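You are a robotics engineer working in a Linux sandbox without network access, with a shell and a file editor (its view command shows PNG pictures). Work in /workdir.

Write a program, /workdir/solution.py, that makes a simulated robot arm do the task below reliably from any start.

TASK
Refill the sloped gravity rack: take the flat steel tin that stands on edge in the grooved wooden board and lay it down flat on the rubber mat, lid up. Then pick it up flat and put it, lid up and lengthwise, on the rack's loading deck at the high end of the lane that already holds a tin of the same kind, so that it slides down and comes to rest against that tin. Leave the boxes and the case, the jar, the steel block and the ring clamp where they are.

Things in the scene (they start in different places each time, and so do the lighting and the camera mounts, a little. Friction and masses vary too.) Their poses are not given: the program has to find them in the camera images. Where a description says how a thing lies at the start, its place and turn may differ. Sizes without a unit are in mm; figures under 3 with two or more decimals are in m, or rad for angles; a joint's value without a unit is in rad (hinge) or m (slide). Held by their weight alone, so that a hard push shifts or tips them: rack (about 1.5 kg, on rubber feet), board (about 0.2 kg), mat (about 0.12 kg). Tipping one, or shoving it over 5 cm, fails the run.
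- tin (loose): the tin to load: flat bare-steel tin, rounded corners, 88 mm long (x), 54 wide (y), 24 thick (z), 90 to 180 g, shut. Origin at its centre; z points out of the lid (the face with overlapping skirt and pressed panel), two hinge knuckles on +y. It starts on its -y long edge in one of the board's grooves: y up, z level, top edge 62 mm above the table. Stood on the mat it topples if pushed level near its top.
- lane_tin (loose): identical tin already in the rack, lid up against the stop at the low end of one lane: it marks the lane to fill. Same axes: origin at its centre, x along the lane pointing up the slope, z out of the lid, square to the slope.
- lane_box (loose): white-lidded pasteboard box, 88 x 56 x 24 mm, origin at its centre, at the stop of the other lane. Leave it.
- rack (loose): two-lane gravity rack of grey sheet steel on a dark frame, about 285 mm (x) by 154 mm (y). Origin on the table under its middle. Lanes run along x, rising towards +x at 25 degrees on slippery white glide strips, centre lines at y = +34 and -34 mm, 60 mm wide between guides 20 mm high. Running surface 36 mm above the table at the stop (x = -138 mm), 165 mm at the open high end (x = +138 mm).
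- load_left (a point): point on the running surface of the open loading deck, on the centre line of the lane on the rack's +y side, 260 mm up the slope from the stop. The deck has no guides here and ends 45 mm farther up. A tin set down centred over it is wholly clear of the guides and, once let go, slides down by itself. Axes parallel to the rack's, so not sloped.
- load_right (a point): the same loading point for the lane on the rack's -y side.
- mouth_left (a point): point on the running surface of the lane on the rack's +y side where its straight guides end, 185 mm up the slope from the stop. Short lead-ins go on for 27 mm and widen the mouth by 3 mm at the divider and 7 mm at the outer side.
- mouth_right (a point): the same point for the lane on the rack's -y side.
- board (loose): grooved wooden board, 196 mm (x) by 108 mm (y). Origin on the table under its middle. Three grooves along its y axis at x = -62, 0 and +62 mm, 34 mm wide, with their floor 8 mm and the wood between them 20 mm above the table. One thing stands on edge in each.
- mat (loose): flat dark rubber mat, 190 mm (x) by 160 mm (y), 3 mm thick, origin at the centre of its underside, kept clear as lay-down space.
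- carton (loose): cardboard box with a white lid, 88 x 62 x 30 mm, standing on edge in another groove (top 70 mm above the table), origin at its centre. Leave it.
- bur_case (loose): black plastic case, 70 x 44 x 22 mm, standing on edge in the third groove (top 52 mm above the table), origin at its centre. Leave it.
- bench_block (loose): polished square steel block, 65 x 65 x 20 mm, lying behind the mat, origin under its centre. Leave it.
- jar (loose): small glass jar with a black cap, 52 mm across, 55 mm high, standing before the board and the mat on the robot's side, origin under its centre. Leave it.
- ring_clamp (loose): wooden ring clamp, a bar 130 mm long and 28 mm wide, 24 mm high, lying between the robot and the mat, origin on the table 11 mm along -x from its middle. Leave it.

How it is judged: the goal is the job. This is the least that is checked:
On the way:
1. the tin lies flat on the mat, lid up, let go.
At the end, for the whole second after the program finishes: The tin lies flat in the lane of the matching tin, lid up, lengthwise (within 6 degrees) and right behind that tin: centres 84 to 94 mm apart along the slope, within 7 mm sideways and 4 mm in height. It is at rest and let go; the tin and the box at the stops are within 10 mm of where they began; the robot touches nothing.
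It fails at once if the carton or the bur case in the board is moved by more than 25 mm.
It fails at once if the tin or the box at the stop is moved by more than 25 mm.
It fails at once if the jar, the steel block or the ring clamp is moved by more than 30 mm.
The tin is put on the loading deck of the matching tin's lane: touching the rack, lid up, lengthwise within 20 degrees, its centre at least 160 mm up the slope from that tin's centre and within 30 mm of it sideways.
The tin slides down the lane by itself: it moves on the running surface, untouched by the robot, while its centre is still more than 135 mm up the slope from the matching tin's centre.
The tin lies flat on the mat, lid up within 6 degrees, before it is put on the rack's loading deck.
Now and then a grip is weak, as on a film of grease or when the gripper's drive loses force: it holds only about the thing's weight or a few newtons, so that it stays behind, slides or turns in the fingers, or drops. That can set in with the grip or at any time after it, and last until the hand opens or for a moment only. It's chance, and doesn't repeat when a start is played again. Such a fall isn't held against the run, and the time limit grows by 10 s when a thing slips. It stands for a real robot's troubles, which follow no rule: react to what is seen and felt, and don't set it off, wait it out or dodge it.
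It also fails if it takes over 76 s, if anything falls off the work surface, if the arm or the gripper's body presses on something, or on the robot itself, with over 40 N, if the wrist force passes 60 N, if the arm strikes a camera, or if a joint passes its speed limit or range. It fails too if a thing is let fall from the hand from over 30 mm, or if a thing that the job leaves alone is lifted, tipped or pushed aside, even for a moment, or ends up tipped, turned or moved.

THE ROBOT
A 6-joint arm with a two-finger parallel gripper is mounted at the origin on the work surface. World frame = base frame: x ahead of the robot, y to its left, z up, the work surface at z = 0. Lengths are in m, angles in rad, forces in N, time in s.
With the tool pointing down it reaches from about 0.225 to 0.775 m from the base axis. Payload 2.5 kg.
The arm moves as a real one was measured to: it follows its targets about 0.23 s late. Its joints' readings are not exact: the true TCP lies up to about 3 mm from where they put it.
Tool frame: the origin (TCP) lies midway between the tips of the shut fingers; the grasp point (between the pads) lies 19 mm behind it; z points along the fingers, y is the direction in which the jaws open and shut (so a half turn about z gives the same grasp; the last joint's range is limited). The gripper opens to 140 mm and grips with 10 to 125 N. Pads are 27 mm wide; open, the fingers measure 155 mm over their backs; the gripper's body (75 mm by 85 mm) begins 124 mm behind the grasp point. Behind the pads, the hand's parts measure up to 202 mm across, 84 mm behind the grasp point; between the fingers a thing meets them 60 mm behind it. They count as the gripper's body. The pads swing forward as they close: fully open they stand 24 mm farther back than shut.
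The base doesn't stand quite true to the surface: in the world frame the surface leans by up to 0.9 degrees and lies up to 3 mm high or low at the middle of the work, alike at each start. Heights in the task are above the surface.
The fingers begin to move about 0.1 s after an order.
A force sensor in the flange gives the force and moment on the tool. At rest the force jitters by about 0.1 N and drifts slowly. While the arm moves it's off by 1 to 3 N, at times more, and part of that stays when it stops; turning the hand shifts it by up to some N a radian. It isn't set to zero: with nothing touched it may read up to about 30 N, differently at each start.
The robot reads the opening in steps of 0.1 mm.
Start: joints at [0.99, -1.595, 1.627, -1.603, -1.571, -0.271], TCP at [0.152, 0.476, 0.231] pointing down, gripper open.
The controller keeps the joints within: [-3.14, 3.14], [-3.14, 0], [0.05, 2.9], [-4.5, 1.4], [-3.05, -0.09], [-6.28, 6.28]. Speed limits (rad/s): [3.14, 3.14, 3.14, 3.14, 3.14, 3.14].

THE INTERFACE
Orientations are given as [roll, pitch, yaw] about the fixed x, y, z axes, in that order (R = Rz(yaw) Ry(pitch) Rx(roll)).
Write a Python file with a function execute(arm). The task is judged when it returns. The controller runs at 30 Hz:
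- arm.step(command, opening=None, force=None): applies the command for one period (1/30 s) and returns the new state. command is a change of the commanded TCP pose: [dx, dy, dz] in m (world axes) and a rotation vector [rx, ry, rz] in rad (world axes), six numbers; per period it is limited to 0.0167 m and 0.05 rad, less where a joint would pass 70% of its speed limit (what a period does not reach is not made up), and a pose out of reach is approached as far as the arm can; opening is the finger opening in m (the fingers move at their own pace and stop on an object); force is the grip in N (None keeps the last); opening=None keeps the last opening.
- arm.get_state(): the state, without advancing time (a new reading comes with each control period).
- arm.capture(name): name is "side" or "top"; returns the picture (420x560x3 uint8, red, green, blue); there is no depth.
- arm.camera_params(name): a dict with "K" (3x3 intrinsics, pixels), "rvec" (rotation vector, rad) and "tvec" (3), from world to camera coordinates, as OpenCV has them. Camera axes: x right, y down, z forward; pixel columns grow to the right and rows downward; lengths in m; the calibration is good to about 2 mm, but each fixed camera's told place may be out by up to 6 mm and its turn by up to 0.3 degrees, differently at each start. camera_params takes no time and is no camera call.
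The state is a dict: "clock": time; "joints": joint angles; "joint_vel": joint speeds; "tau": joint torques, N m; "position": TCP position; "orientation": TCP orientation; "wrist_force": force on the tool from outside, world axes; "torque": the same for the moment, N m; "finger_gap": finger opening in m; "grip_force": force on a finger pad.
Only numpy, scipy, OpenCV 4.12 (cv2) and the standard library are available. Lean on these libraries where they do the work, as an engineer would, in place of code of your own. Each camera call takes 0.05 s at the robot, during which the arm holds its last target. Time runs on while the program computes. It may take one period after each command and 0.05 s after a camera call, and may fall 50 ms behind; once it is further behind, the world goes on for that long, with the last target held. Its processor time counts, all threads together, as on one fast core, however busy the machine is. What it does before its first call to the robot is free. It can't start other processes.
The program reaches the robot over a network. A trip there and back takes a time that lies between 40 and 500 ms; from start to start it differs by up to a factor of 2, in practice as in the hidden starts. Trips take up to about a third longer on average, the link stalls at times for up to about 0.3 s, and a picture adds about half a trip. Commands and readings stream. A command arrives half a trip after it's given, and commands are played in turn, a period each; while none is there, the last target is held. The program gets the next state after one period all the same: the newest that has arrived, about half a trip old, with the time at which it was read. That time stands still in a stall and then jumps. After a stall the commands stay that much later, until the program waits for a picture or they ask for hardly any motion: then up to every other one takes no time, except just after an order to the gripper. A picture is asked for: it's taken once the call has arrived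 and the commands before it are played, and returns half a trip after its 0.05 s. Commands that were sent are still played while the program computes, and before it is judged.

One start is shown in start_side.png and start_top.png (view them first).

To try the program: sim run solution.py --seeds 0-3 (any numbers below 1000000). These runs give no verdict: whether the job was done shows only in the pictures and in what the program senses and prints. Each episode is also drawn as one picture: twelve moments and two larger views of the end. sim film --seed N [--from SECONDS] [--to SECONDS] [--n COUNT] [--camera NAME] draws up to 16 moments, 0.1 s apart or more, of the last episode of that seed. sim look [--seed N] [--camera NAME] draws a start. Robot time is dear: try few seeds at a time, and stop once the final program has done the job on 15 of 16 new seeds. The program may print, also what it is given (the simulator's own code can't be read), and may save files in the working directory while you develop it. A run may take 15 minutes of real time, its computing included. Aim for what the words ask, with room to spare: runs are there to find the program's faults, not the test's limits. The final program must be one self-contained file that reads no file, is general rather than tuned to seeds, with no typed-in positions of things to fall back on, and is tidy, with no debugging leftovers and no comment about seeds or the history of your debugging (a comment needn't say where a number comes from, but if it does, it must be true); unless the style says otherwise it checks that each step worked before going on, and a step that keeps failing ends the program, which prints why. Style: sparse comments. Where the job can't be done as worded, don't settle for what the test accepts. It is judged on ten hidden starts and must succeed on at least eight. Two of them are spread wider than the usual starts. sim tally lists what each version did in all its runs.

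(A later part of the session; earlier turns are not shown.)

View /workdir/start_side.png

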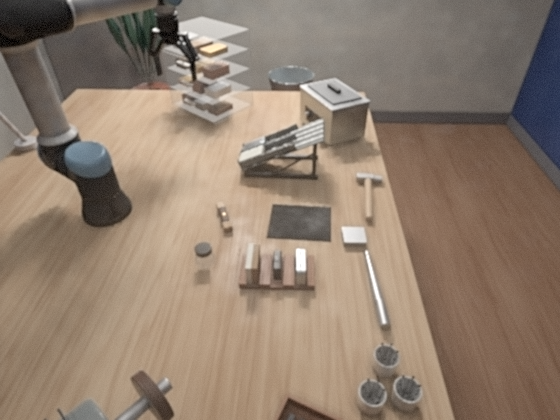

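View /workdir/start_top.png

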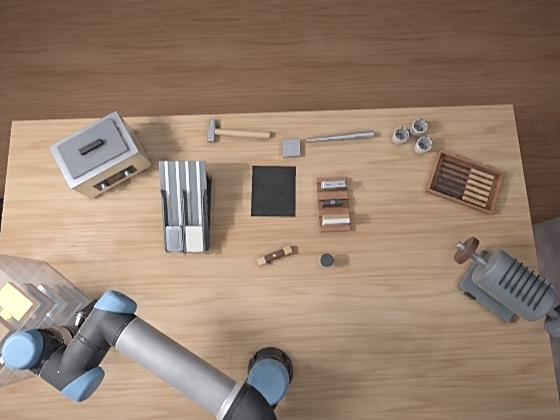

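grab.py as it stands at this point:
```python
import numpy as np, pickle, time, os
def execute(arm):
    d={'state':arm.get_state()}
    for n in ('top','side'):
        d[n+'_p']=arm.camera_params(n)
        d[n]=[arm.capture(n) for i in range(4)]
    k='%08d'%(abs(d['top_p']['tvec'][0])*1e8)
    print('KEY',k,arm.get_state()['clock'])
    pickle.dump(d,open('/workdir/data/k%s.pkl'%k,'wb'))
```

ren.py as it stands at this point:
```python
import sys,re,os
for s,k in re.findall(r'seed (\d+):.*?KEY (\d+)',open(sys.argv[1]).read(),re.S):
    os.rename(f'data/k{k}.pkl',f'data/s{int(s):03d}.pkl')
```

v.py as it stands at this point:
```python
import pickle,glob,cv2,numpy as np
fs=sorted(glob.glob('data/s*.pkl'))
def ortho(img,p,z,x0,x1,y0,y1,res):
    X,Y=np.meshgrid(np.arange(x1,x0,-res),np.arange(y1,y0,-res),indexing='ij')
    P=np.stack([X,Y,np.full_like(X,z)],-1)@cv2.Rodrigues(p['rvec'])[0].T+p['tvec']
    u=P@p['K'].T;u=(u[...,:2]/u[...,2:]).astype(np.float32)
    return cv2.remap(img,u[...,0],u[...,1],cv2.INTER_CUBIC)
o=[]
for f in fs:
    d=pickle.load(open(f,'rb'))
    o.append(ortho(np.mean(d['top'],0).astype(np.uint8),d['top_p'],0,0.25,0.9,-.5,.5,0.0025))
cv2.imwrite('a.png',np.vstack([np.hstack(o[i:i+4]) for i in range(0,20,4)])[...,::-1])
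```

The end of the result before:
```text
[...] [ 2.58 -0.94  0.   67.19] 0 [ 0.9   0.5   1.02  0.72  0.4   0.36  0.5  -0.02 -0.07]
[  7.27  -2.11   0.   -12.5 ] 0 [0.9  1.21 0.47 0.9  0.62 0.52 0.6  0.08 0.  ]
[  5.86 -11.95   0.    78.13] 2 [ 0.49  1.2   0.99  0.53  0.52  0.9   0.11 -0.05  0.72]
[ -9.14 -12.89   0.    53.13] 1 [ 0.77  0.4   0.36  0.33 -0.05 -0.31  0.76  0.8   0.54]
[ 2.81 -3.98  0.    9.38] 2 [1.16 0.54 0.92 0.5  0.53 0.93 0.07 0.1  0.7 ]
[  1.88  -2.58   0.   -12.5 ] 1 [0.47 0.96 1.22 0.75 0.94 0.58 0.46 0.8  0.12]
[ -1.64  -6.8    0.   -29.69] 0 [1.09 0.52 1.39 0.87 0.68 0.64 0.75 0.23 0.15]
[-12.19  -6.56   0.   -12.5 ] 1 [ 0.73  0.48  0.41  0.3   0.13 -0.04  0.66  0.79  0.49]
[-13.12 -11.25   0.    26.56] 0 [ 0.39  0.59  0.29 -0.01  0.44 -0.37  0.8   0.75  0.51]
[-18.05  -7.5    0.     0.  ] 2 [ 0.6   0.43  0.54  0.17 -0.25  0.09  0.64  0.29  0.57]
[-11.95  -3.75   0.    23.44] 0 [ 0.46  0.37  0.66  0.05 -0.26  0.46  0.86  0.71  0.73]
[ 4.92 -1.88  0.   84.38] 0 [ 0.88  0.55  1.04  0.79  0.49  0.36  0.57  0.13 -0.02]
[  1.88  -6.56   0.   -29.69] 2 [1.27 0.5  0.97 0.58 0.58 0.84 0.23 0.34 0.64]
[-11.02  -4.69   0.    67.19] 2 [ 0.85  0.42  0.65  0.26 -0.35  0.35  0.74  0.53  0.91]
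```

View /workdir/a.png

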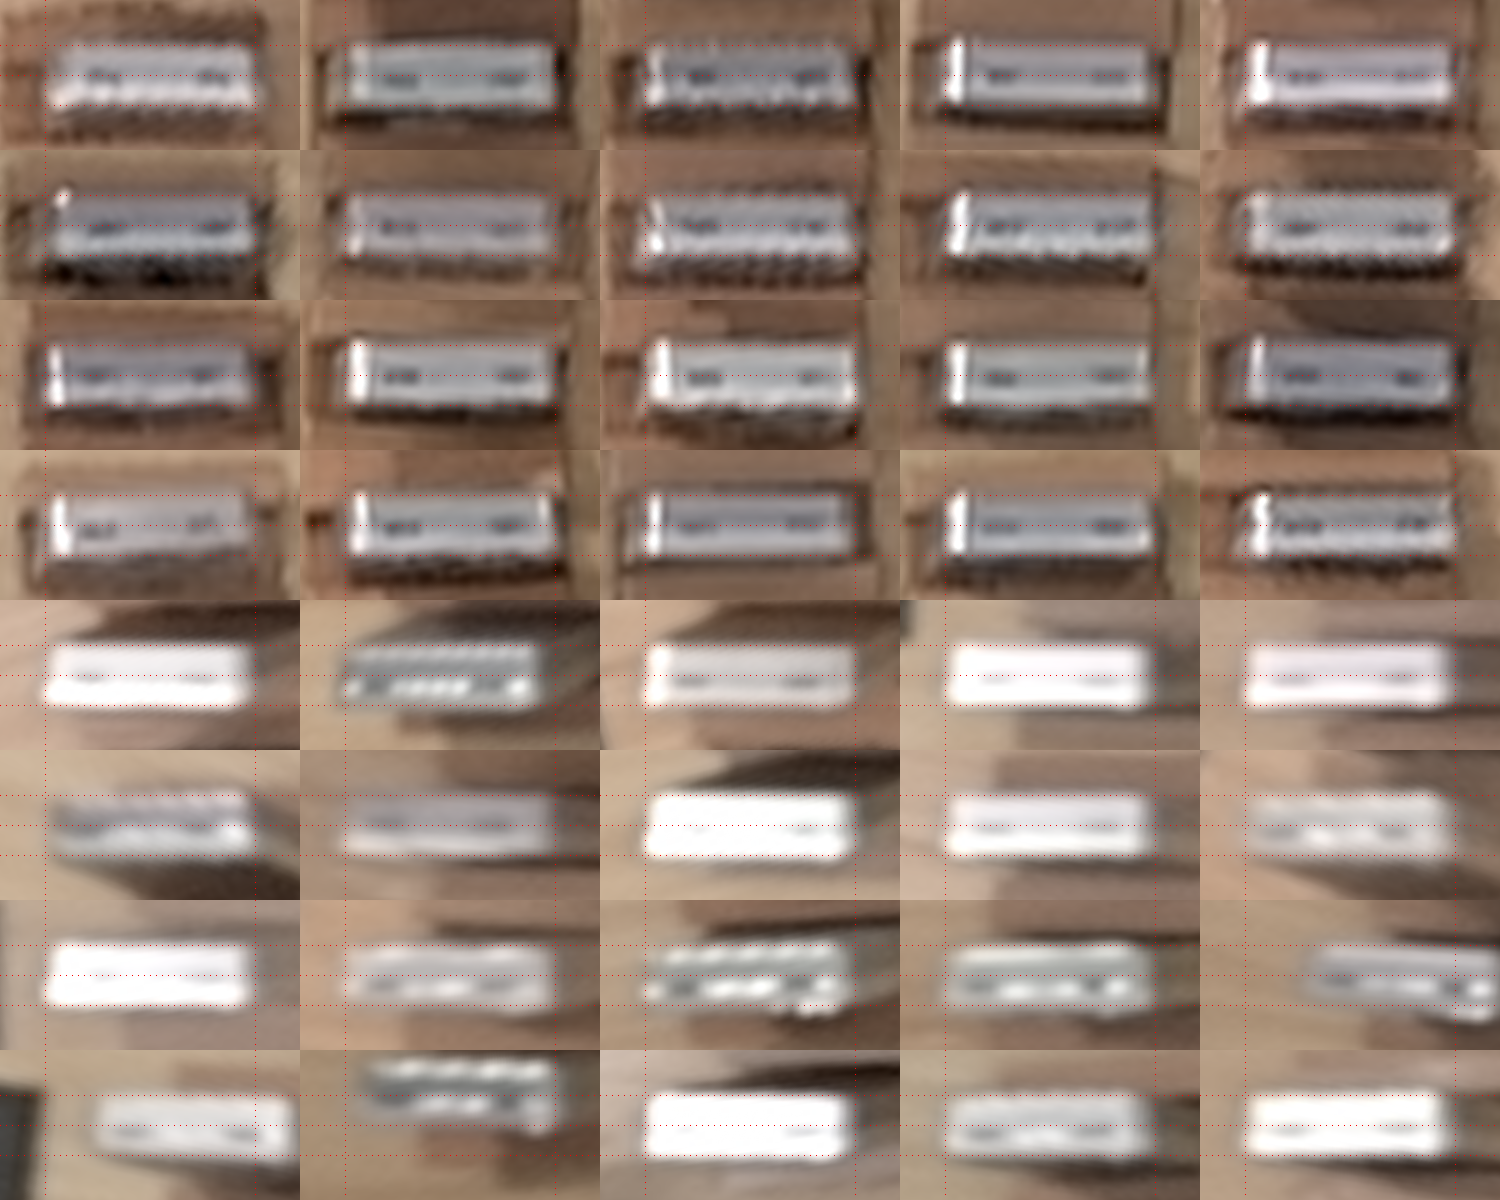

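```bash
cd /workdir; cat > solution.py <<'E'
"""Refill the gravity rack: lay the standing tin on the mat, lid up, then load it into its lane.

A thing's pose is [x, y, z, yaw]. A hand pose is [x, y, z, yaw, tilt]: the jaws close along the
level y axis of the yaw frame, and a positive tilt swings the fingertips towards its +x.
"""
from dataclasses import dataclass
from itertools import product

import cv2
import numpy as np
from scipy.ndimage import uniform_filter1d
from scipy.optimize import least_squares, minimize
from scipy.spatial.transform import Rotation as Rot

LENGTH, WIDTH, THICK = 0.088, 0.054, 0.024
FLAT, ON_EDGE, ON_END = (WIDTH, LENGTH, THICK), (THICK, LENGTH, WIDTH), (THICK, WIDTH, LENGTH)
MAT = (0.190, 0.160, 0.003)
BOARD = (0.196, 0.108, 0.020)
GROOVES, GROOVE_FLOOR = (-0.062, 0.0, 0.062), 0.008
SLOPE = np.radians(25)
LANE_Y, STRIPS_Y = 0.034, (-0.052, -0.016, 0.016, 0.052)
LOAD_S, DECK_END_S = 0.260, 0.305

RATE = 30
SHOULDER, UPPER_ARM, FOREARM, ARM_OFFSET, WRIST, TOOL = 0.163, 0.425, 0.392, 0.134, 0.100, 0.3439
JOINT_MIN = np.array([-3.0, -3.0, 0.35, -4.4, -2.8])
JOINT_MAX = np.array([3.0, -0.1, 2.7, 1.3, -0.35])
PAD_HALF, PAD_CLEAR = 0.0135, 0.004
GRIP_FORCE = 45.0
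CARRY_Z = 0.125

LIGHT, GREY, BLUE = range(3)


class Failure(Exception):
    """The job cannot go on."""


class Slip(Exception):
    """The tin is not, or no longer, in the hand."""


# ---------------------------------------------------------------- geometry

def ramp(value, zero, one):
    return np.clip((value - zero) / (one - zero), 0, 1)


def wrap(angle, period=2 * np.pi):
    return (angle + period / 2) % period - period / 2


def yaw_matrix(yaw):
    c, s = np.cos(yaw), np.sin(yaw)
    return np.array([[c, -s, 0], [s, c, 0], [0, 0, 1]])


def to_world(pose, points):
    return np.asarray(points) @ yaw_matrix(pose[3]).T + pose[:3]


def to_local(pose, points):
    return (points - pose[:3]) @ yaw_matrix(pose[3])


def shifted(pose, x=0.0, y=0.0, z=0.0):
    return np.r_[to_world(pose, [x, y, z]), pose[3:]]


def at_height(pose, z):
    return np.r_[pose[:2], z, pose[3:]]


def grid(xs, ys, z=0.0):
    x, y = np.meshgrid(xs, ys, indexing="ij")
    return np.stack([x, y, np.full(x.shape, z)], -1)


def patch(size_x, size_y):
    return grid(np.linspace(-0.5, 0.5, 15) * size_x, np.linspace(-0.5, 0.5, 15) * size_y)


def work_area(z, step=0.005):
    return grid(np.arange(0.17, 0.86, step), np.arange(-0.56, 0.56, step), z)


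def on_slope(s, y, h=0.0):
    """Rack coordinates of the point s up the slope from the stop, h above the running surface."""
    s, y, h = np.broadcast_arrays(s, y, h)
    cos, sin = np.cos(SLOPE), np.sin(SLOPE)
    return np.stack([-0.138 + s * cos - h * sin, y, 0.036 + s * sin + h * cos], -1)


@dataclass
class Box:
    """An upright box; its pose is that of the middle of its top face."""
    pose: np.ndarray
    size: tuple

    def distance(self, points):
        q = abs(to_local(self.pose, points) + [0, 0, self.size[2] / 2]) - np.array(self.size) / 2
        return np.linalg.norm(np.maximum(q, 0), axis=-1) + np.minimum(q.max(-1), 0)

    def covers(self, points, margin=0.0):
        q = abs(to_local(self.pose, points)) - np.array(self.size) / 2
        return q[..., :2].max(-1) < margin


# ---------------------------------------------------------------- arm model

def hand_rotation(poses):
    yaw, tilt = poses[..., 3], poses[..., 4]
    return Rot.from_euler("xyz", np.stack([np.full_like(yaw, np.pi), -tilt, yaw], -1))


def finger_axis(poses):
    yaw, tilt = poses[..., 3], poses[..., 4]
    return np.stack([np.sin(tilt) * np.cos(yaw), np.sin(tilt) * np.sin(yaw), -np.cos(tilt)], -1)


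def advanced(pose, distance):
    return np.r_[pose[:3] + distance * finger_axis(pose), pose[3:]]


def nearest_twin(pose, yaw):
    """The same grasp, turned by half turns about the fingers to come closest to the given yaw."""
    turns = round((yaw - pose[3]) / np.pi)
    return np.r_[pose[:3], pose[3] + turns * np.pi, pose[4] * (-1) ** turns]


def pad_setback(gap):
    link, offset = 0.100, 0.005
    return np.sqrt(link ** 2 - offset ** 2) - np.sqrt(link ** 2 - (gap / 2 - offset) ** 2)


def solve_arm(poses):
    """The first five joints (elbow up) for each hand pose, and spheres round the wrist."""
    axis = finger_axis(poses)
    outer = poses[:, :3] - TOOL * axis
    radius = np.hypot(outer[:, 0], outer[:, 1])
    q1 = np.arctan2(outer[:, 1], outer[:, 0]) - np.arcsin(np.minimum(ARM_OFFSET / radius, 1))
    ahead = np.c_[np.cos(q1), np.sin(q1), 0 * q1]
    left = np.c_[-np.sin(q1), np.cos(q1), 0 * q1]
    link = np.cross(axis, left)
    link /= np.linalg.norm(link, axis=1, keepdims=True)
    middle = outer - WRIST * link
    r, h = (middle * ahead).sum(1), middle[:, 2] - SHOULDER
    bend = (r * r + h * h - UPPER_ARM ** 2 - FOREARM ** 2) / (2 * UPPER_ARM * FOREARM)
    q3 = np.arccos(np.clip(bend, -1, 1))
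    q2 = -np.arctan2(h, r) - np.arctan2(FOREARM * np.sin(q3), UPPER_ARM + FOREARM * np.cos(q3))
    q4 = -np.pi / 2 - np.arctan2(link[:, 2], (link * ahead).sum(1)) - q2 - q3
    q5 = -np.arccos((axis * left).sum(1))
    wrist = np.stack([middle - ARM_OFFSET * left, middle, outer], 1)
    return np.c_[q1, q2, q3, q4, q5], wrist


def clearance(poses, gap, obstacles):
    """Room round the hand and wrist at each pose; negative where it collides or is out of reach."""
    joints, wrist = solve_arm(poses)
    tip = pad_setback(gap)
    parts = [(0, 0, -back, 0.042) for back in (0.155, 0.19, 0.23, 0.28)]
    for a, b in product((-1, 1), repeat=2):
        parts += [(a * 0.0085, b * (gap / 2 + 0.004), -tip - back, 0.005)
                  for back in np.arange(0.005, 0.07, 0.008)]
        parts += [(a * 0.007, b * (gap / 2 + out), -tip - back, 0.013)
                  for out, back in ((0.005, 0.075), (0.025, 0.085), (-0.015, 0.11), (0.005, 0.12))]
    parts = np.array(parts)
    hand = poses[:, None, :3] + parts[:, :3] @ hand_rotation(poses).as_matrix().transpose(0, 2, 1)
    centres, radii = np.concatenate([hand, wrist], 1), np.r_[parts[:, 3], [0.075] * 3]
    room = np.min([(box.distance(centres) - radii).min(1) for box in obstacles], 0)
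    room = np.minimum(room, (np.hypot(centres[..., 0], centres[..., 1]) - radii).min(1) - 0.09)
    room = np.minimum(room, wrist[..., 2].min(1) - 0.09)
    return np.where(((joints > JOINT_MIN) & (joints < JOINT_MAX)).all(1), room, -1.0)


class Robot:
    """Streams smooth motions and keeps track of the commanded hand pose."""

    def __init__(self, arm):
        self.arm = arm
        self.state = arm.get_state()
        self.pose = np.r_[self.state["position"], self.state["orientation"][2], 0.0]
        self.held = None

    def step(self, pose, opening=None):
        turn = (hand_rotation(pose) * hand_rotation(self.pose).inv()).as_rotvec()
        force = None if opening is None else GRIP_FORCE
        self.state = self.arm.step(np.r_[pose[:3] - self.pose[:3], turn], opening, force)
        self.pose = pose
        if self.held and self.state["finger_gap"] < self.held - 0.014:
            self.held = None
            raise Slip("the tin left the fingers")

    def wait(self, seconds):
        for _ in range(round(seconds * RATE)):
            self.step(self.pose)

    def settle(self, tolerance=0.001):
        for _ in range(2 * RATE):
            if np.linalg.norm(self.state["position"] - self.pose[:3]) < tolerance:
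                return
            self.step(self.pose)
        if np.linalg.norm(self.state["position"] - self.pose[:3]) > 0.005:
            raise Failure("the arm does not reach its target")

    def move(self, *waypoints, speed=0.42):
        path, blend = [self.pose], 11
        for goal in waypoints:
            line = np.linspace(path[-1], goal, 21)
            delta = line[1] - line[0]
            pace = max(np.linalg.norm(delta[:3]) / speed, np.linalg.norm(delta[3:]) / 1.35, 1e-4)
            spans = np.maximum(pace, abs(np.diff(solve_arm(line)[0], axis=0)).max(1) / 1.5)
            roll = abs(np.diff(solve_arm(line)[0][:, 0] - line[:, 3]))
            times = np.r_[0, np.cumsum(np.maximum(spans, roll / 1.4))]
            ticks = np.linspace(0, times[-1], int(times[-1] * RATE) + 2)[1:]
            path += list(np.transpose([np.interp(ticks, times, column) for column in line.T]))
        path = np.pad(path, ((blend // 2, blend // 2), (0, 0)), mode="edge")
        for pose in uniform_filter1d(path, blend, axis=0, mode="nearest")[1:]:
            self.step(pose)

    def upward_force(self, periods=4):
        readings = []
        for _ in range(periods):
            self.step(self.pose)
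            readings.append(self.state["wrist_force"][2])
        return np.mean(readings)

    def lower(self, z, overshoot=0.0, speed=0.03, lead=0.009):
        """Go down to z, and slowly on by the overshoot. Stops and returns True on contact."""
        self.settle(0.002)
        free = self.upward_force()
        for _ in range(8 * RATE):
            height = self.state["position"][2]
            if self.state["wrist_force"][2] - free > 4.0:
                self.step(at_height(self.pose, min(height - 0.001, self.pose[2] + 0.015)))
                self.wait(0.35)
                if self.upward_force(3) - free > 2.5:
                    return True
            elif height < z - overshoot + 0.001:
                return False
            else:
                pace = 0.011 if overshoot and self.pose[2] < z + 0.003 else speed
                goal = max(self.pose[2] - pace / RATE, z - overshoot, height - lead)
                self.step(at_height(self.pose, min(goal, self.pose[2])))
        raise Failure("the hand does not come down")

    def open(self, gap, wait=True):
        self.held = None
        self.step(self.pose, gap)
        for _ in range(2 * RATE):
            if not wait or abs(self.state["finger_gap"] - gap) < 0.003:
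                return
            self.step(self.pose)
        raise Failure("the fingers do not open")

    def grip(self, width):
        self.step(self.pose, width - 0.02)
        start, steady = self.state["finger_gap"], 0
        for _ in range(2 * RATE):
            last = self.state
            self.step(self.pose)
            gap = self.state["finger_gap"]
            if self.state["clock"] > last["clock"]:
                steady = steady + 1 if abs(gap - last["finger_gap"]) < 0.0003 else 0
            if steady >= 4 and gap < start - 0.003:
                break
        if abs(gap - width) > 0.008:
            raise Slip(f"the fingers closed to {gap * 1000:.0f} mm, not on the tin")
        self.held = width


# ---------------------------------------------------------------- pictures

class Camera:
    def __init__(self, params):
        self.K = np.array(params["K"], float)
        self.told_R = Rot.from_rotvec(np.array(params["rvec"], float)).as_matrix()
        self.told_centre = -self.told_R.T @ params["tvec"]
        self.correct(np.zeros(6))

    def correct(self, error):
        self.centre = self.told_centre + error[:3]
        self.matrix = self.K @ Rot.from_rotvec(error[3:]).as_matrix() @ self.told_R

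    def project(self, points):
        p = (points - self.centre) @ self.matrix.T
        return p[..., :2] / p[..., 2:]

    def register(self, points, pixels):
        """Apply the smallest correction of the mount that puts the points on their pixels."""
        def residuals(error):
            self.correct(error)
            return np.r_[(self.project(np.array(points)) - pixels).ravel() / 0.2, error / 0.0035]
        self.correct(least_squares(residuals, np.zeros(6), x_scale=0.003).x)


def pixels_at(image, uv):
    return cv2.remap(image, np.float32(uv).reshape(-1, uv.shape[-2], 2), None, cv2.INTER_CUBIC,
                     borderMode=cv2.BORDER_REPLICATE).reshape(uv.shape[:-1] + image.shape[2:])


class View:
    """A picture as three maps relative to the table's wood: lightness, greyness and blue."""

    def __init__(self, camera, frames):
        self.camera = camera
        rgb = np.mean(frames, axis=0, dtype=np.float32) + 8
        rgb /= np.median(pixels_at(rgb, camera.project(work_area(0, 0.02))), axis=(0, 1))
        self.maps = [cv2.cvtColor(rgb, cv2.COLOR_RGB2GRAY),
                     np.log(rgb[..., 2] / rgb[..., 0]) / 0.4, rgb[..., 2].copy()]

    def sample(self, channel, points):
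        return pixels_at(self.maps[channel], self.camera.project(points))


def find_rectangle(evidence, area, size, degrees, offsets=(0.0,), rim=0.016):
    """Contrast and pose of the rectangle, or row of them, that stands out most from its rim."""
    step = area[1, 0, 0] - area[0, 0, 0]
    n = int((np.hypot(size[0], size[1]) / 2 + max(offsets) + rim) / step) + 1
    x, y = np.mgrid[-n:n + 1, -n:n + 1] * step
    found = []
    for yaw in np.radians(degrees):
        c, s = np.cos(yaw), np.sin(yaw)
        along = np.min([abs(c * x + s * y - offset) for offset in offsets], axis=0)
        outside = np.maximum(along - size[0] / 2, abs(c * y - s * x) - size[1] / 2)
        inside = ramp(outside, step / 2, -step / 2)
        around = ramp(outside - rim, step / 2, -step / 2) - inside
        kernel = np.float32(inside / inside.sum() - around / around.sum())
        _, score, _, (j, i) = cv2.minMaxLoc(cv2.filter2D(np.float32(evidence), -1, kernel))
        found.append((score, np.r_[area[i, j], yaw]))
    return max(found, key=lambda item: item[0])


def edge(start, end, inward, channel, weight=1.0, reach=0.003):
    """Probes that score how much higher a map is on the inward side of a line than outside."""
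    line = np.linspace(start, end, max(4, int(np.linalg.norm(np.subtract(end, start)) / reach / 1.5)))
    return [(line + side * reach * np.array(inward), channel, side * weight) for side in (1, -1)]


def outline(size_x, size_y, channel, weight=1.0):
    x, y, corner = size_x / 2, size_y / 2, 0.004
    probes = []
    for k in (-1, 1):
        probes += edge([k * x, corner - y, 0], [k * x, y - corner, 0], [-k, 0, 0], channel, weight)
        probes += edge([corner - x, k * y, 0], [x - corner, k * y, 0], [0, -k, 0], channel, weight)
    return probes


def fit(views, probes, pose, spans, steps=3):
    """The pose, within about the spans of the given one, at which the probes score best."""
    groups = [(channel, np.vstack([p for p, c, _ in probes if c == channel]),
               np.concatenate([np.full(len(p), w) for p, c, w in probes if c == channel]))
              for channel in {c for _, c, _ in probes}]
    axes = np.diag(spans)[np.nonzero(spans)]

    def cost(u):
        trial = pose + u @ axes
        return -sum(view.sample(channel, to_world(trial, points)) @ weights
                    for channel, points, weights in groups for view in views)

    start = min(np.array(list(product(np.linspace(-1, 1, steps), repeat=len(axes)))), key=cost)
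    simplex = np.vstack([start, start - np.diag(np.copysign(1 / steps, start))])
    result = minimize(cost, start, method="Nelder-Mead", bounds=[(-1.5, 1.5)] * len(axes),
                      options={"initial_simplex": simplex, "xatol": 0.02, "fatol": 1, "maxfev": 150})
    return pose + result.x @ axes


def find_fingertips(view, empty, pose):
    """Pixel of the shut fingertips, from their outline against the empty scene, or None."""
    corners = np.array(list(product((-PAD_HALF, PAD_HALF), (-0.007, 0.007), (0, -0.1))))
    rotation, project = hand_rotation(pose), view.camera.project
    hull = cv2.convexHull(np.float32(project(pose[:3] + rotation.apply(corners))))[:, 0]
    tip, root = project(pose[:3]), project(advanced(pose, -0.03)[:3])
    points, normals = [], []
    for a, b in zip(hull, np.roll(hull, -1, 0)):
        length = np.linalg.norm(b - a)
        for point in np.linspace(a, b, int(2 * length) + 2)[1:-1]:
            if (point - root) @ (tip - root) > 0:
                points.append(point)
                normals.append([(b - a)[1] / length, (a - b)[0] / length])
    points, normals = np.array(points), np.array(normals)
    dimming = np.minimum(view.maps[LIGHT] / empty.maps[LIGHT], 1.1)
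    shift = np.zeros(2)
    for steps in (np.arange(-9, 9.1, 0.75), np.arange(-0.8, 0.81, 0.08)):
        shifts = shift + np.array(list(product(steps, steps)))
        uv = points + shifts[:, None]
        contrast = (pixels_at(dimming, uv + normals) - pixels_at(dimming, uv - normals)).mean(1)
        shift = shifts[contrast.argmax()]
    return tip + shift if contrast.max() > 0.25 else None


# ---------------------------------------------------------------- things

TURNS = np.arange(-48, 49, 6)


def find_mat(top):
    area = work_area(MAT[2])
    dark = ramp(top.sample(LIGHT, area), 0.7, 0.5) * ramp(top.sample(GREY, area), 0.0, 0.25)
    score, pose = find_rectangle(dark, area, MAT, TURNS)
    if score < 0.35:
        raise Failure("the mat is not in sight")
    return pose


def find_rack(top):
    area = work_area(0.11)
    steel = ramp(top.sample(LIGHT, area), 0.4, 0.6) * ramp(top.sample(GREY, area), 0.3, 0.7)
    score, pose = find_rectangle(steel, area, (0.285, 0.15), TURNS)
    if score < 0.3:
        raise Failure("the rack is not in sight")
    probes = deck_end(0.006)
    probes += edge(on_slope(0.0, 0.077), on_slope(0.3, 0.077), [0, -1, 0], GREY, reach=0.006)
    probes += edge(on_slope(0.22, -0.077), on_slope(0.3, -0.077), [0, 1, 0], GREY, reach=0.006)
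    return fit([top], probes, at_height(pose, 0), [0.025, 0.015, 0, 0.18], 7)


def deck_end(reach):
    down = on_slope(0, 0) - on_slope(1, 0)
    return edge(on_slope(DECK_END_S, -0.07), on_slope(DECK_END_S, 0.07), down, GREY, reach=reach)


def strip_edges(start):
    probes = []
    for y, k in product(STRIPS_Y, (-1, 1)):
        side = y + k * 0.005
        probes += edge(on_slope(start, side), on_slope(0.295, side), [0, -k, 0], LIGHT)
    return probes


def lid_values(view, place):
    """Lightness of the pressed panel and of the band round it; place maps lid x, y to the world."""
    x, y = np.moveaxis(grid(np.linspace(-0.024, 0.024, 15), [-0.012, 0.012, -0.021, 0.021]), -1, 0)[:2]
    values = np.median(view.sample(LIGHT, place(x, y)), axis=0)
    return values[:2].mean(), values[2:].mean()


def find_lane(top, rack):
    """The tin's lane: the box's lid is even and as white as the strips, the tin's is neither."""
    s, y = np.meshgrid(np.linspace(0.24, 0.29, 9), STRIPS_Y)
    white = np.median(top.sample(LIGHT, to_world(rack, on_slope(s, y))))
    scores = []
    for lane in (-LANE_Y, LANE_Y):
        s, y, _ = np.moveaxis(patch(0.07, 0.04), -1, 0)
        lid = top.sample(LIGHT, to_world(rack, on_slope(s + LENGTH / 2, y + lane, THICK)))
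        scores.append(abs(np.log(np.median(lid) / white)) + 4 * lid.std() / lid.mean())
    return LANE_Y if scores[1] > scores[0] else -LANE_Y


def tin_outline(size):
    length = size[1] - (0.0 if size == FLAT else 0.006)
    return outline(size[0], length, BLUE) + outline(size[0], length, GREY, 0.5)


def find_board(top):
    """Poses of the board and of the tin, the carton and the case in it, at the height of the tin."""
    area = work_area(GROOVE_FLOOR + WIDTH)
    grey = ramp(top.sample(GREY, area), -0.4, 0.6)
    score, board = find_rectangle(grey, area, (0.022, 0.078), TURNS, GROOVES)
    if score < 0.3:
        raise Failure("the board is not in sight")
    bars = [fit([top], outline(0.022, 0.078, GREY), shifted(board, x), [0.005, 0.01, 0, 0])
            for x in GROOVES]
    faces = [to_world(bar, patch(0.018, 0.06)) for bar in bars]
    case = int(np.argmin([np.median(top.sample(LIGHT, face)) for face in faces]))
    carton, tin = sorted({0, 1, 2} - {case}, key=lambda i: top.sample(GREY, faces[i]).mean())
    return board, bars[tin], bars[carton], bars[case]


def find_bystanders(top, known):
    """Boxes round the jar, the steel block and the ring clamp, as far as they are seen."""
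    def cap(light, grey):
        return ramp(light, 0.75, 0.55) * ramp(grey, 0.0, 0.3)

    def steel(light, grey):
        return ramp(light, 0.4, 0.6) * ramp(grey, 0.2, 0.6)

    def leather(light, grey):
        return ramp(light, 0.8, 0.55) * ramp(grey, 0.4, 0.2)

    boxes = []
    for looks, mark, size in ((cap, (0.044, 0.044), (0.052, 0.052, 0.055)),
                              (steel, (0.065, 0.065), (0.065, 0.065, 0.020)),
                              (leather, (0.065, 0.026), (0.135, 0.030, 0.024))):
        area = work_area(size[2])
        taken = np.any([box.covers(area, 0.015) for box in known + boxes], axis=0)
        evidence = np.where(taken, 0.3, looks(top.sample(LIGHT, area), top.sample(GREY, area)))
        score, pose = find_rectangle(evidence, area, mark, np.arange(0, 180, 12))
        if score > 0.35:
            boxes.append(Box(pose, size))
    return boxes


class Scene:
    """The things as they stand at the start."""

    def __init__(self, top, side):
        self.empty = top
        both = [top, side]
        mat = fit(both, outline(MAT[0], MAT[1], LIGHT, -1), find_mat(top), [0.004, 0.004, 0.008, 0.06])
        self.mat = Box(shifted(mat, z=0.001), MAT)
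        self.table_z = self.mat.pose[2] - MAT[2]

        rack = at_height(find_rack(top), self.table_z)
        rack = fit([top], strip_edges(0.11) + deck_end(0.004), rack, [0.004, 0.008, 0, 0.05], 5)
        self.rack = fit(both, strip_edges(0.235), rack, [0, 0.002, 0.006, 0], 5)
        self.lane = find_lane(top, self.rack)
        self.rack_area = Box(shifted(self.rack, z=0.17), (0.29, 0.16, 0.17))
        steps = [Box(shifted(self.rack, x, 0, z), (0.075, 0.16, z))
                 for x, z in ((-0.112, 0.09), (-0.037, 0.125), (0.037, 0.155), (0.105, 0.168))]

        board, tin, carton, case = find_board(top)
        self.tin = Box(fit(both, tin_outline(ON_EDGE), tin, [0.004, 0.004, 0.008, 0.08]), ON_EDGE)
        floor = self.tin.pose[2] - WIDTH - GROOVE_FLOOR
        self.board = Box(np.r_[board[:2], floor + BOARD[2], self.tin.pose[3]], BOARD)
        # The grey bar of the carton is its white lid, on the near side.
        carton = Box(shifted(np.r_[carton[:2], floor + 0.070, self.tin.pose[3]], 0.009), (0.030, 0.1, 0.062))
        case = Box(np.r_[case[:2], floor + 0.052, self.tin.pose[3]], (0.024, 0.08, 0.044))
        others = find_bystanders(top, [self.mat, self.rack_area, self.board])
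        self.obstacles = steps + others + [self.board, carton, case]

    def support_z(self, point):
        if self.board.covers(point):
            return self.board.pose[2] - BOARD[2] + GROOVE_FLOOR
        return self.mat.pose[2] if self.mat.covers(point) else self.table_z

    def new_steel(self, top, points):
        """How surely each point shows bare steel that was not there at the start."""
        light, grey = top.sample(LIGHT, points), top.sample(GREY, points)
        lighter = light - self.empty.sample(LIGHT, points)
        greyer = grey - self.empty.sample(GREY, points)
        return np.maximum(ramp(lighter, 0.08, 0.2), ramp(greyer, 0.25, 0.5)) * ramp(grey, 0.15, 0.4)

    def find_tin(self, top):
        """The tin wherever it rests on the mat, the table or the board, or None."""
        found = []
        for size in (FLAT, ON_EDGE, ON_END):
            area = work_area(self.table_z + size[2], 0.004)[30:]
            score, pose = find_rectangle(self.new_steel(top, area), area, size,
                                         np.arange(-90, 90, 10), rim=0.012)
            found.append((score * (size[0] * size[1] / (WIDTH * LENGTH)) ** 0.15, pose, size))
        score, pose, size = max(found, key=lambda item: item[0])
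        face = to_world(self.tin.pose, patch(0.016, 0.06))
        if top.sample(GREY, face).mean() > 0.3 and not (score > 0.5 and self.mat.covers(pose[:3])):
            pose, size = self.tin.pose, ON_EDGE
        elif score < 0.45:
            return None
        z = self.support_z(pose[:3]) + size[2]
        ray = pose[:3] - top.camera.centre
        pose = np.r_[pose[:3] + ray * (z - pose[2]) / ray[2], pose[3]]
        return Box(fit([top], tin_outline(size), pose, [0.005, 0.006, 0, 0.12], 5), size)

    def tin_is_home(self, top):
        """Whether the strips right behind the lane's tin are covered, and only there."""
        def strips_seen(start, end):
            s, y = np.meshgrid(np.linspace(start, end, 12), self.lane + np.array([-0.018, 0, 0.018]))
            points = to_world(self.rack, on_slope(s, y))
            now, before = ([1, -2, 1] @ view.sample(LIGHT, points).mean(1) for view in (top, self.empty))
            return now / before
        return strips_seen(0.115, 0.16) < 0.6 < strips_seen(0.195, 0.215)


def lid_is_up(top, tin):
    panel, band = lid_values(top, lambda x, y: to_world(tin.pose, np.stack([y, x, 0 * x], -1)))
    return band > 1.03 * panel


def lid_side(top, tin):
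    """On which side, along its pose's x, a standing tin shows the lighter skirt of its lid."""
    near, far = (np.median(top.sample(LIGHT, to_world(shifted(tin.pose, x), patch(0.003, 0.04))))
                 for x in (-0.007, 0.007))
    return 1 if far > 1.04 * near else -1


# ---------------------------------------------------------------- the job

class Job:
    def __init__(self, arm):
        self.arm = arm
        self.robot = Robot(arm)
        self.cameras = {name: Camera(arm.camera_params(name)) for name in ("top", "side")}
        self.scene = None

    def look(self, name, frames=1):
        return View(self.cameras[name], [self.arm.capture(name) for _ in range(frames)])

    def survey(self):
        """Register both cameras to the fingertips near the deck and the board, then find the things."""
        self.robot.open(0.0, wait=False)
        empty = {name: self.look(name, 2) for name in self.cameras}
        deck = to_world(find_rack(empty["top"]), on_slope(LOAD_S, 0))
        board = find_board(empty["top"])[0]
        points, pixels = [], {name: [] for name in empty}
        for near in ([max(deck[0], 0.55), deck[1], 0.24], [max(board[0], 0.55), board[1], 0.17]):
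            for pose in self.showing_poses(near, empty.values())[:3]:
                self.robot.move(pose)
                self.robot.settle(0.002)
                seen = {name: find_fingertips(self.look(name), empty[name], pose) for name in empty}
                if all(pixel is not None for pixel in seen.values()):
                    break
            else:
                raise Failure("the cameras do not see the fingertips")
            points.append(pose[:3])
            for name, camera in self.cameras.items():
                pixels[name].append(seen[name])
                camera.register(points, pixels[name])
        self.scene = Scene(empty["top"], empty["side"])

    @staticmethod
    def showing_poses(near, views):
        """Hand poses round a point, those with the lightest, plainest backgrounds first."""
        def merit(pose):
            plain = []
            for view in views:
                uv = view.camera.project(advanced(pose, -0.012)[:3])
                behind = cv2.getRectSubPix(view.maps[LIGHT], (23, 23), tuple(uv))
                plain.append(min(behind.min(), 0.85) - behind.std())
            return min(plain) - np.linalg.norm(pose[:3] - near)
        offsets = product(np.arange(-0.06, 0.13, 0.03), np.arange(-0.16, 0.13, 0.04), (0, 0.03))
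        poses = [np.r_[np.add(near, offset), 0, np.radians(48)] for offset in offsets]
        return sorted(poses, key=merit, reverse=True)

    def stand_clear(self):
        """Take the open hand out of the top camera's view of the work."""
        robot = self.robot
        z = max(robot.pose[2], 0.22 if robot.pose[1] > self.scene.rack[1] - 0.1 else 0.14)
        rest = nearest_twin(np.array([0.2, -0.3, 0.2, robot.pose[3], 0.0]), robot.pose[3])
        rest[3] = np.clip(rest[3], -2.2, 1.2)
        robot.move(at_height(robot.pose, z), rest)
        robot.settle(0.02)

    def pick(self, grasp, width):
        robot = self.robot
        robot.open(width + 0.026, wait=False)
        robot.move(at_height(grasp, max(CARRY_Z + 0.02, grasp[2] + 0.07)), shifted(grasp, z=0.035))
        if robot.lower(grasp[2], speed=0.06, lead=0.014):
            raise Slip("the fingers met something on the way down")
        robot.grip(width)

    def put_on_mat(self, goal):
        robot = self.robot
        robot.move(shifted(robot.pose, z=0.02), speed=0.1)
        above = at_height(goal, CARRY_Z)
        robot.move(at_height(robot.pose, CARRY_Z), above, shifted(goal, z=0.028))
        if not robot.lower(goal[2], overshoot=0.012):
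            raise Failure("the mat was not felt under the tin")
        robot.open(robot.held + 0.024)

    def plan_transfer(self, tin, sides):
        """A grasp and a pose on the mat that roll one of the given x sides of the tin to the top.

        Side 0 leaves the tin as it lies.
        """
        depth, width, height = tin.size
        scene, gap = self.scene, width + 0.026
        plans = []
        for side, lean in product(sides, np.radians([28, 34, 40, 45, 52, 60])):
            yaw = tin.pose[3] + (np.pi if side > 0 else 0)
            tilt, end_tilt = (lean, lean - np.pi / 2) if side else (0.0, 0.0)
            # The pads reach just past the tin's centre, or as far as keeps their corners off the mat.
            up = max(PAD_CLEAR + PAD_HALF * np.sin(tilt) - height / 2, -0.010)
            back = max(PAD_CLEAR + PAD_HALF * np.cos(tilt) - depth / 2, -0.010) if side else 0.0
            if scene.board.covers(tin.pose[:3]):
                up = max(up, 0.0)
            tips = shifted(np.r_[tin.pose[:3], yaw, tilt], -back, 0, up - height / 2)
            grasp = advanced(tips, pad_setback(width))
            grasp_room = clearance(grasp[None], gap, scene.obstacles)[0]
            end = (up, 0, depth / 2 + back) if side else (0, 0, height / 2 + up)
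            spots = to_world(scene.mat.pose, grid([-0.03, 0, 0.03], [-0.015, 0, 0.015])).reshape(-1, 3)
            goals = []
            for turn in np.radians(np.arange(-180, 180, 15)):
                hand = advanced(shifted(np.r_[0, 0, 0, yaw + turn, end_tilt], *end), pad_setback(width))
                goals.append(hand + np.pad(spots, ((0, 0), (0, 2))))
            goals = np.vstack(goals)
            room = clearance(goals, gap, scene.obstacles)
            start, ends = at_height(grasp, CARRY_Z), goals.copy()
            ends[:, 2] = CARRY_Z
            merit = (np.minimum(room, 0.025) + 3 * min(grasp_room, 0.012) - 0.004 * abs(goals[:, 3] - yaw)
                     - 0.08 * np.linalg.norm(goals[:, :2] - scene.mat.pose[:2], axis=1)
                     - 0.01 * abs(lean - np.pi / 4) + 0.02 * np.minimum(solve_arm(goals)[0][:, 2], 0.9))
            for i in np.argsort(-merit)[:40]:
                if min(room[i], grasp_room) > 0 and clearance(np.linspace(start, ends[i], 12), gap, scene.obstacles).min() > 0.01:
                    plans.append((merit[i], grasp, goals[i]))
                    break
        if not plans:
            raise Failure("there is no room to take the tin to the mat")
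        _, grasp, goal = max(plans, key=lambda plan: plan[0])
        twin = nearest_twin(grasp, (grasp[3] - goal[3]) / 3)
        return twin, nearest_twin(goal, goal[3] + twin[3] - grasp[3])

    def transfer(self, tin, sides):
        grasp, goal = self.plan_transfer(tin, sides)
        self.pick(grasp, tin.size[1])
        self.put_on_mat(goal)

    def load(self, tin):
        robot, scene = self.robot, self.scene
        tips = np.r_[tin.pose[:2], tin.pose[2] - THICK + PAD_CLEAR, tin.pose[3] + np.pi / 2, 0.0]
        grasp = nearest_twin(advanced(tips, pad_setback(WIDTH)), scene.rack[3])
        # The lead-ins are wider at the outer side.
        spot = on_slope(LOAD_S, scene.lane + np.copysign(0.001, scene.lane), PAD_CLEAR)
        goal = advanced(np.r_[to_world(scene.rack, spot), scene.rack[3], SLOPE], pad_setback(WIDTH))
        self.pick(grasp, WIDTH)
        robot.move(shifted(grasp, z=0.015), speed=0.1)
        above = shifted(goal, z=0.06)
        raised = np.r_[grasp[:2], above[2:]]
        robot.move(raised, above, shifted(goal, z=0.028))
        if not robot.lower(goal[2], overshoot=0.014):
            raise Failure("the deck was not felt under the tin")
        robot.open(WIDTH + 0.026)
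        robot.wait(0.3)

    def run(self):
        self.survey()
        scene = self.scene
        top, tin = scene.empty, scene.tin
        for _ in range(7):
            try:
                if tin.size != FLAT:
                    self.transfer(tin, [lid_side(top, tin)])
                elif not lid_is_up(top, tin):
                    self.transfer(tin, [-1, 1])
                elif not scene.mat.covers(tin.pose[:3], -0.02):
                    self.transfer(tin, [0])
                else:
                    self.load(tin)
            except Slip as slip:
                print(f"Looking again: {slip}.")
                self.robot.open(self.robot.state["finger_gap"] + 0.02)
            self.stand_clear()
            top = self.look("top", 2)
            if scene.tin_is_home(top):
                print("Done: the tin rests against the one in its lane.")
                return
            tin = scene.find_tin(top)
            if tin is None:
                raise Failure("the tin is neither in its place nor where it can be picked up")
        raise Failure("the tin is still not in its lane after several tries")


def execute(arm):
    cv2.setNumThreads(1)
    try:
        Job(arm).run()
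    except Failure as failure:
        print(f"Stopped: {failure}.")
E
cat > dbg_tail.py <<'E'

# ---- debug wrapper
import pickle, time, traceback
np.set_printoptions(precision=4,suppress=True,linewidth=200)
class Rec:
    def __init__(s,a): s.a=a;s.log=[];s.pics=[]
    def __getattr__(s,n): return getattr(s.a,n)
    def step(s,*a,**k):
        st=s.a.step(*a,**k);s.log.append((st,JOB[0].robot.pose.copy()));return st
    def capture(s,n):
        im=s.a.capture(n);s.pics.append((n,s.a.get_state()['clock'],JOB[0].robot.pose.copy(),im));return im
JOB=[];ARM=[]
def trace(owner,name,fmt):
    f=getattr(owner,name) if owner else globals()[name]
    def g(*a,**k):
        r=f(*a,**k);print('%5.1f'%ARM[0].get_state()['clock'],name,fmt(a,r));return r
    if owner: setattr(owner,name,g)
    else: globals()[name]=g
trace(None,'find_fingertips',lambda a,r:(a[2][:3],None if r is None else r-a[0].camera.project(a[2][:3])))
trace(Scene,'__init__',lambda a,r:f'mat {a[0].mat.pose} rack {a[0].rack} lane {a[0].lane} tin {a[0].tin.pose} n {len(a[0].obstacles)}')
trace(Job,'plan_transfer',lambda a,r:r)
trace(Robot,'lower',lambda a,r:(r,round((a[0].state['position'][2]-a[1])*1e3,1).item()))
trace(Robot,'grip',lambda a,r:(a[0].state['finger_gap'],round(a[0].state['grip_force'])))
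trace(Scene,'find_tin',lambda a,r:r)
trace(None,'lid_values',lambda a,r:r[1]/r[0])
trace(None,'lid_side',lambda a,r:r)
_init=Job.__init__
def _i(s,a): JOB[:]=[s];_init(s,a)
Job.__init__=_i
_ex=execute
def execute(arm):
    r=Rec(arm);ARM[:]=[arm]
    try: _ex(r)
    except Exception: print(traceback.format_exc())
    finally:
        P={n:arm.camera_params(n) for n in('top','side')}
        k='%08d'%(abs(P['top']['tvec'][0])*1e8);print('KEY',k)
        pickle.dump((P,r.pics,r.log),open('/workdir/data/k%s.pkl'%k,'wb'))
E
cat > go.sh <<'E'
cd /workdir; cat solution.py $2 dbg_tail.py > dbg.py; sim run dbg.py --seeds $1 > run.log; grep -v KEY run.log | sed 's/array//g'
python3 - <<'P'
import re,os
for s,k in re.findall(r'seed (\d+):.*?KEY (\d+)',open('run.log').read(),re.S): os.rename(f'data/k{k}.pkl',f'data/r{int(s):03d}.pkl')
P
E
cat > t3.py <<'E'
from solution import *
import pickle,glob,time
cv2.setNumThreads(1)
np.set_printoptions(precision=3,suppress=True,linewidth=200)
truth=[2,0,1,0,1,2,0,0,2,1,2,1,0,1,0,2,0,0,2,2];lanes='LLLLLLLRLRLRRRLRLRLL'
o=[]
for f,tr,ln in zip(sorted(glob.glob('data/s*.pkl')),truth,lanes):
    d=pickle.load(open(f,'rb'));t=time.process_time()
    v=View(Camera(d['top_p']),d['top'][:2]);s=View(Camera(d['side_p']),d['side'][:2])
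    sc=Scene(v,s);t1=time.process_time()
    j=Job.__new__(Job);j.scene=sc
    try:
        g,p=j.plan_transfer(sc.tin,[-1]);r=(np.degrees(g[3:]).round(),np.degrees(p[3:]).round(),clearance(np.array([g,p]),.114,sc.obstacles),solve_arm(p[None])[0][0])
    except Failure as e:r=e
    print(f[-7:-4],round(to_local(sc.board.pose,sc.tin.pose[:3])[0]/.062)+1==tr,'LR'[sc.lane<0]==ln,lid_side(v,sc.tin),len(sc.obstacles),r,round(t1-t,2),round(time.process_time()-t1,2))
    im=cv2.resize(d['top'][0],None,fx=1.5,fy=1.5)
    for b in sc.obstacles+[sc.mat,sc.tin]:
        c=to_world(b.pose,np.array([[1,1,0],[1,-1,0],[-1,-1,0],[-1,1,0]])*b.size/2)
        cv2.polylines(im,[np.int32((v.camera.project(c)*1.5+.25)*16)],True,(0,255,0),1,cv2.LINE_AA,4)
    o.append(im[180:440,210:610])
cv2.imwrite('a.png',np.vstack([np.hstack(o[i:i+4]) for i in range(0,20,4)])[...,::-1])
E
python3 t3.py | sed s/array//g
```

View /workdir/a.png

```text
000 True True -1 10 (([-20.,  45.]), ([-20., -45.]), ([0.012, 0.076]), ([-0.215, -0.752,  1.097, -1.136, -1.47 ])) 0.29 0.09
001 True True -1 10 (([-2., 45.]), ([ -2., -45.]), ([0.012, 0.071]), ([-0.243, -0.752,  1.117, -1.161, -1.713])) 0.26 0.09
002 True True -1 10 (([-18.,  45.]), ([-18., -45.]), ([0.013, 0.053]), ([-0.545, -0.868,  1.302, -1.233, -1.735])) 0.26 0.09
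003 True True -1 10 (([ 4., 52.]), ([  4., -38.]), ([0.012, 0.048]), ([-0.238, -0.65 ,  0.869, -1.148, -1.755])) 0.27 0.09
004 True True -1 10 (([10., 45.]), ([ 55., -45.]), ([0.012, 0.031]), ([-0.037, -0.663,  0.998, -1.413, -2.21 ])) 0.26 0.09
005 True True -1 10 (([23., 28.]), ([  8., -62.]), ([0.008, 0.054]), ([-0.108, -0.614,  0.988, -0.876, -1.791])) 0.27 0.09
006 True False -1 10 (([12., 45.]), ([ -3., -45.]), ([0.012, 0.033]), ([-0.151, -0.701,  0.987, -1.074, -1.647])) 0.26 0.09
007 True True -1 10 (([-12.,  45.]), ([-72., -45.]), ([0.014, 0.053]), ([-0.587, -0.676,  0.971, -1.203, -1.112])) 0.27 0.1
008 True True -1 10 (([11., 28.]), ([ 56., -62.]), ([0.007, 0.026]), ([ 0.116, -0.596,  1.003, -1.091, -2.305])) 0.28 0.09
009 True True -1 10 (([26., 28.]), ([ 26., -62.]), ([0.006, 0.074]), ([ 0.007, -0.648,  1.07 , -0.955, -1.965])) 0.28 0.09
010 True True -1 10 (([-3., 45.]), ([ -3., -45.]), ([0.013, 0.056]), ([-0.302, -0.873,  1.29 , -1.218, -1.745])) 0.27 0.09
011 True True -1 10 (([ 6., 45.]), ([  6., -45.]), ([0.013, 0.074]), ([-0.268, -0.867,  1.301, -1.256, -1.834])) 0.28 0.1
012 True True -1 10 (([-9., 45.]), ([-69., -45.]), ([0.012, 0.036]), ([-0.394, -0.757,  1.141, -1.355, -1.029])) 0.27 0.09
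013 True True -1 10 (([ 2., 28.]), ([ 32., -62.]), ([0.006, 0.029]), ([-0.066, -0.549,  0.879, -0.912, -2.118])) 0.27 0.09
014 True True -1 10 (([ 8., 45.]), ([  8., -45.]), ([0.013, 0.097]), ([-0.191, -0.764,  1.143, -1.192, -1.802])) 0.27 0.09
015 True True -1 10 (([ 7., 45.]), ([ 22., -45.]), ([0.013, 0.035]), ([-0.086, -0.638,  0.902, -1.106, -1.895])) 0.28 0.09
016 True True -1 10 (([-3., 45.]), ([ 57., -45.]), ([0.012, 0.047]), ([-0.035, -0.702,  1.067, -1.457, -2.22 ])) 0.28 0.09
017 True True -1 10 (([ 2., 45.]), ([ 47., -45.]), ([0.013, 0.041]), ([-0.062, -0.659,  0.98 , -1.323, -2.146])) 0.28 0.09
018 True True -1 10 (([ 6., 45.]), ([  6., -45.]), ([0.013, 0.041]), ([-0.148, -0.694,  0.974, -1.083, -1.754])) 0.28 0.09
019 True True -1 10 (([17., 45.]), ([ 17., -45.]), ([0.012, 0.085]), ([-0.091, -0.757,  1.125, -1.193, -1.843])) 0.27 0.09
```

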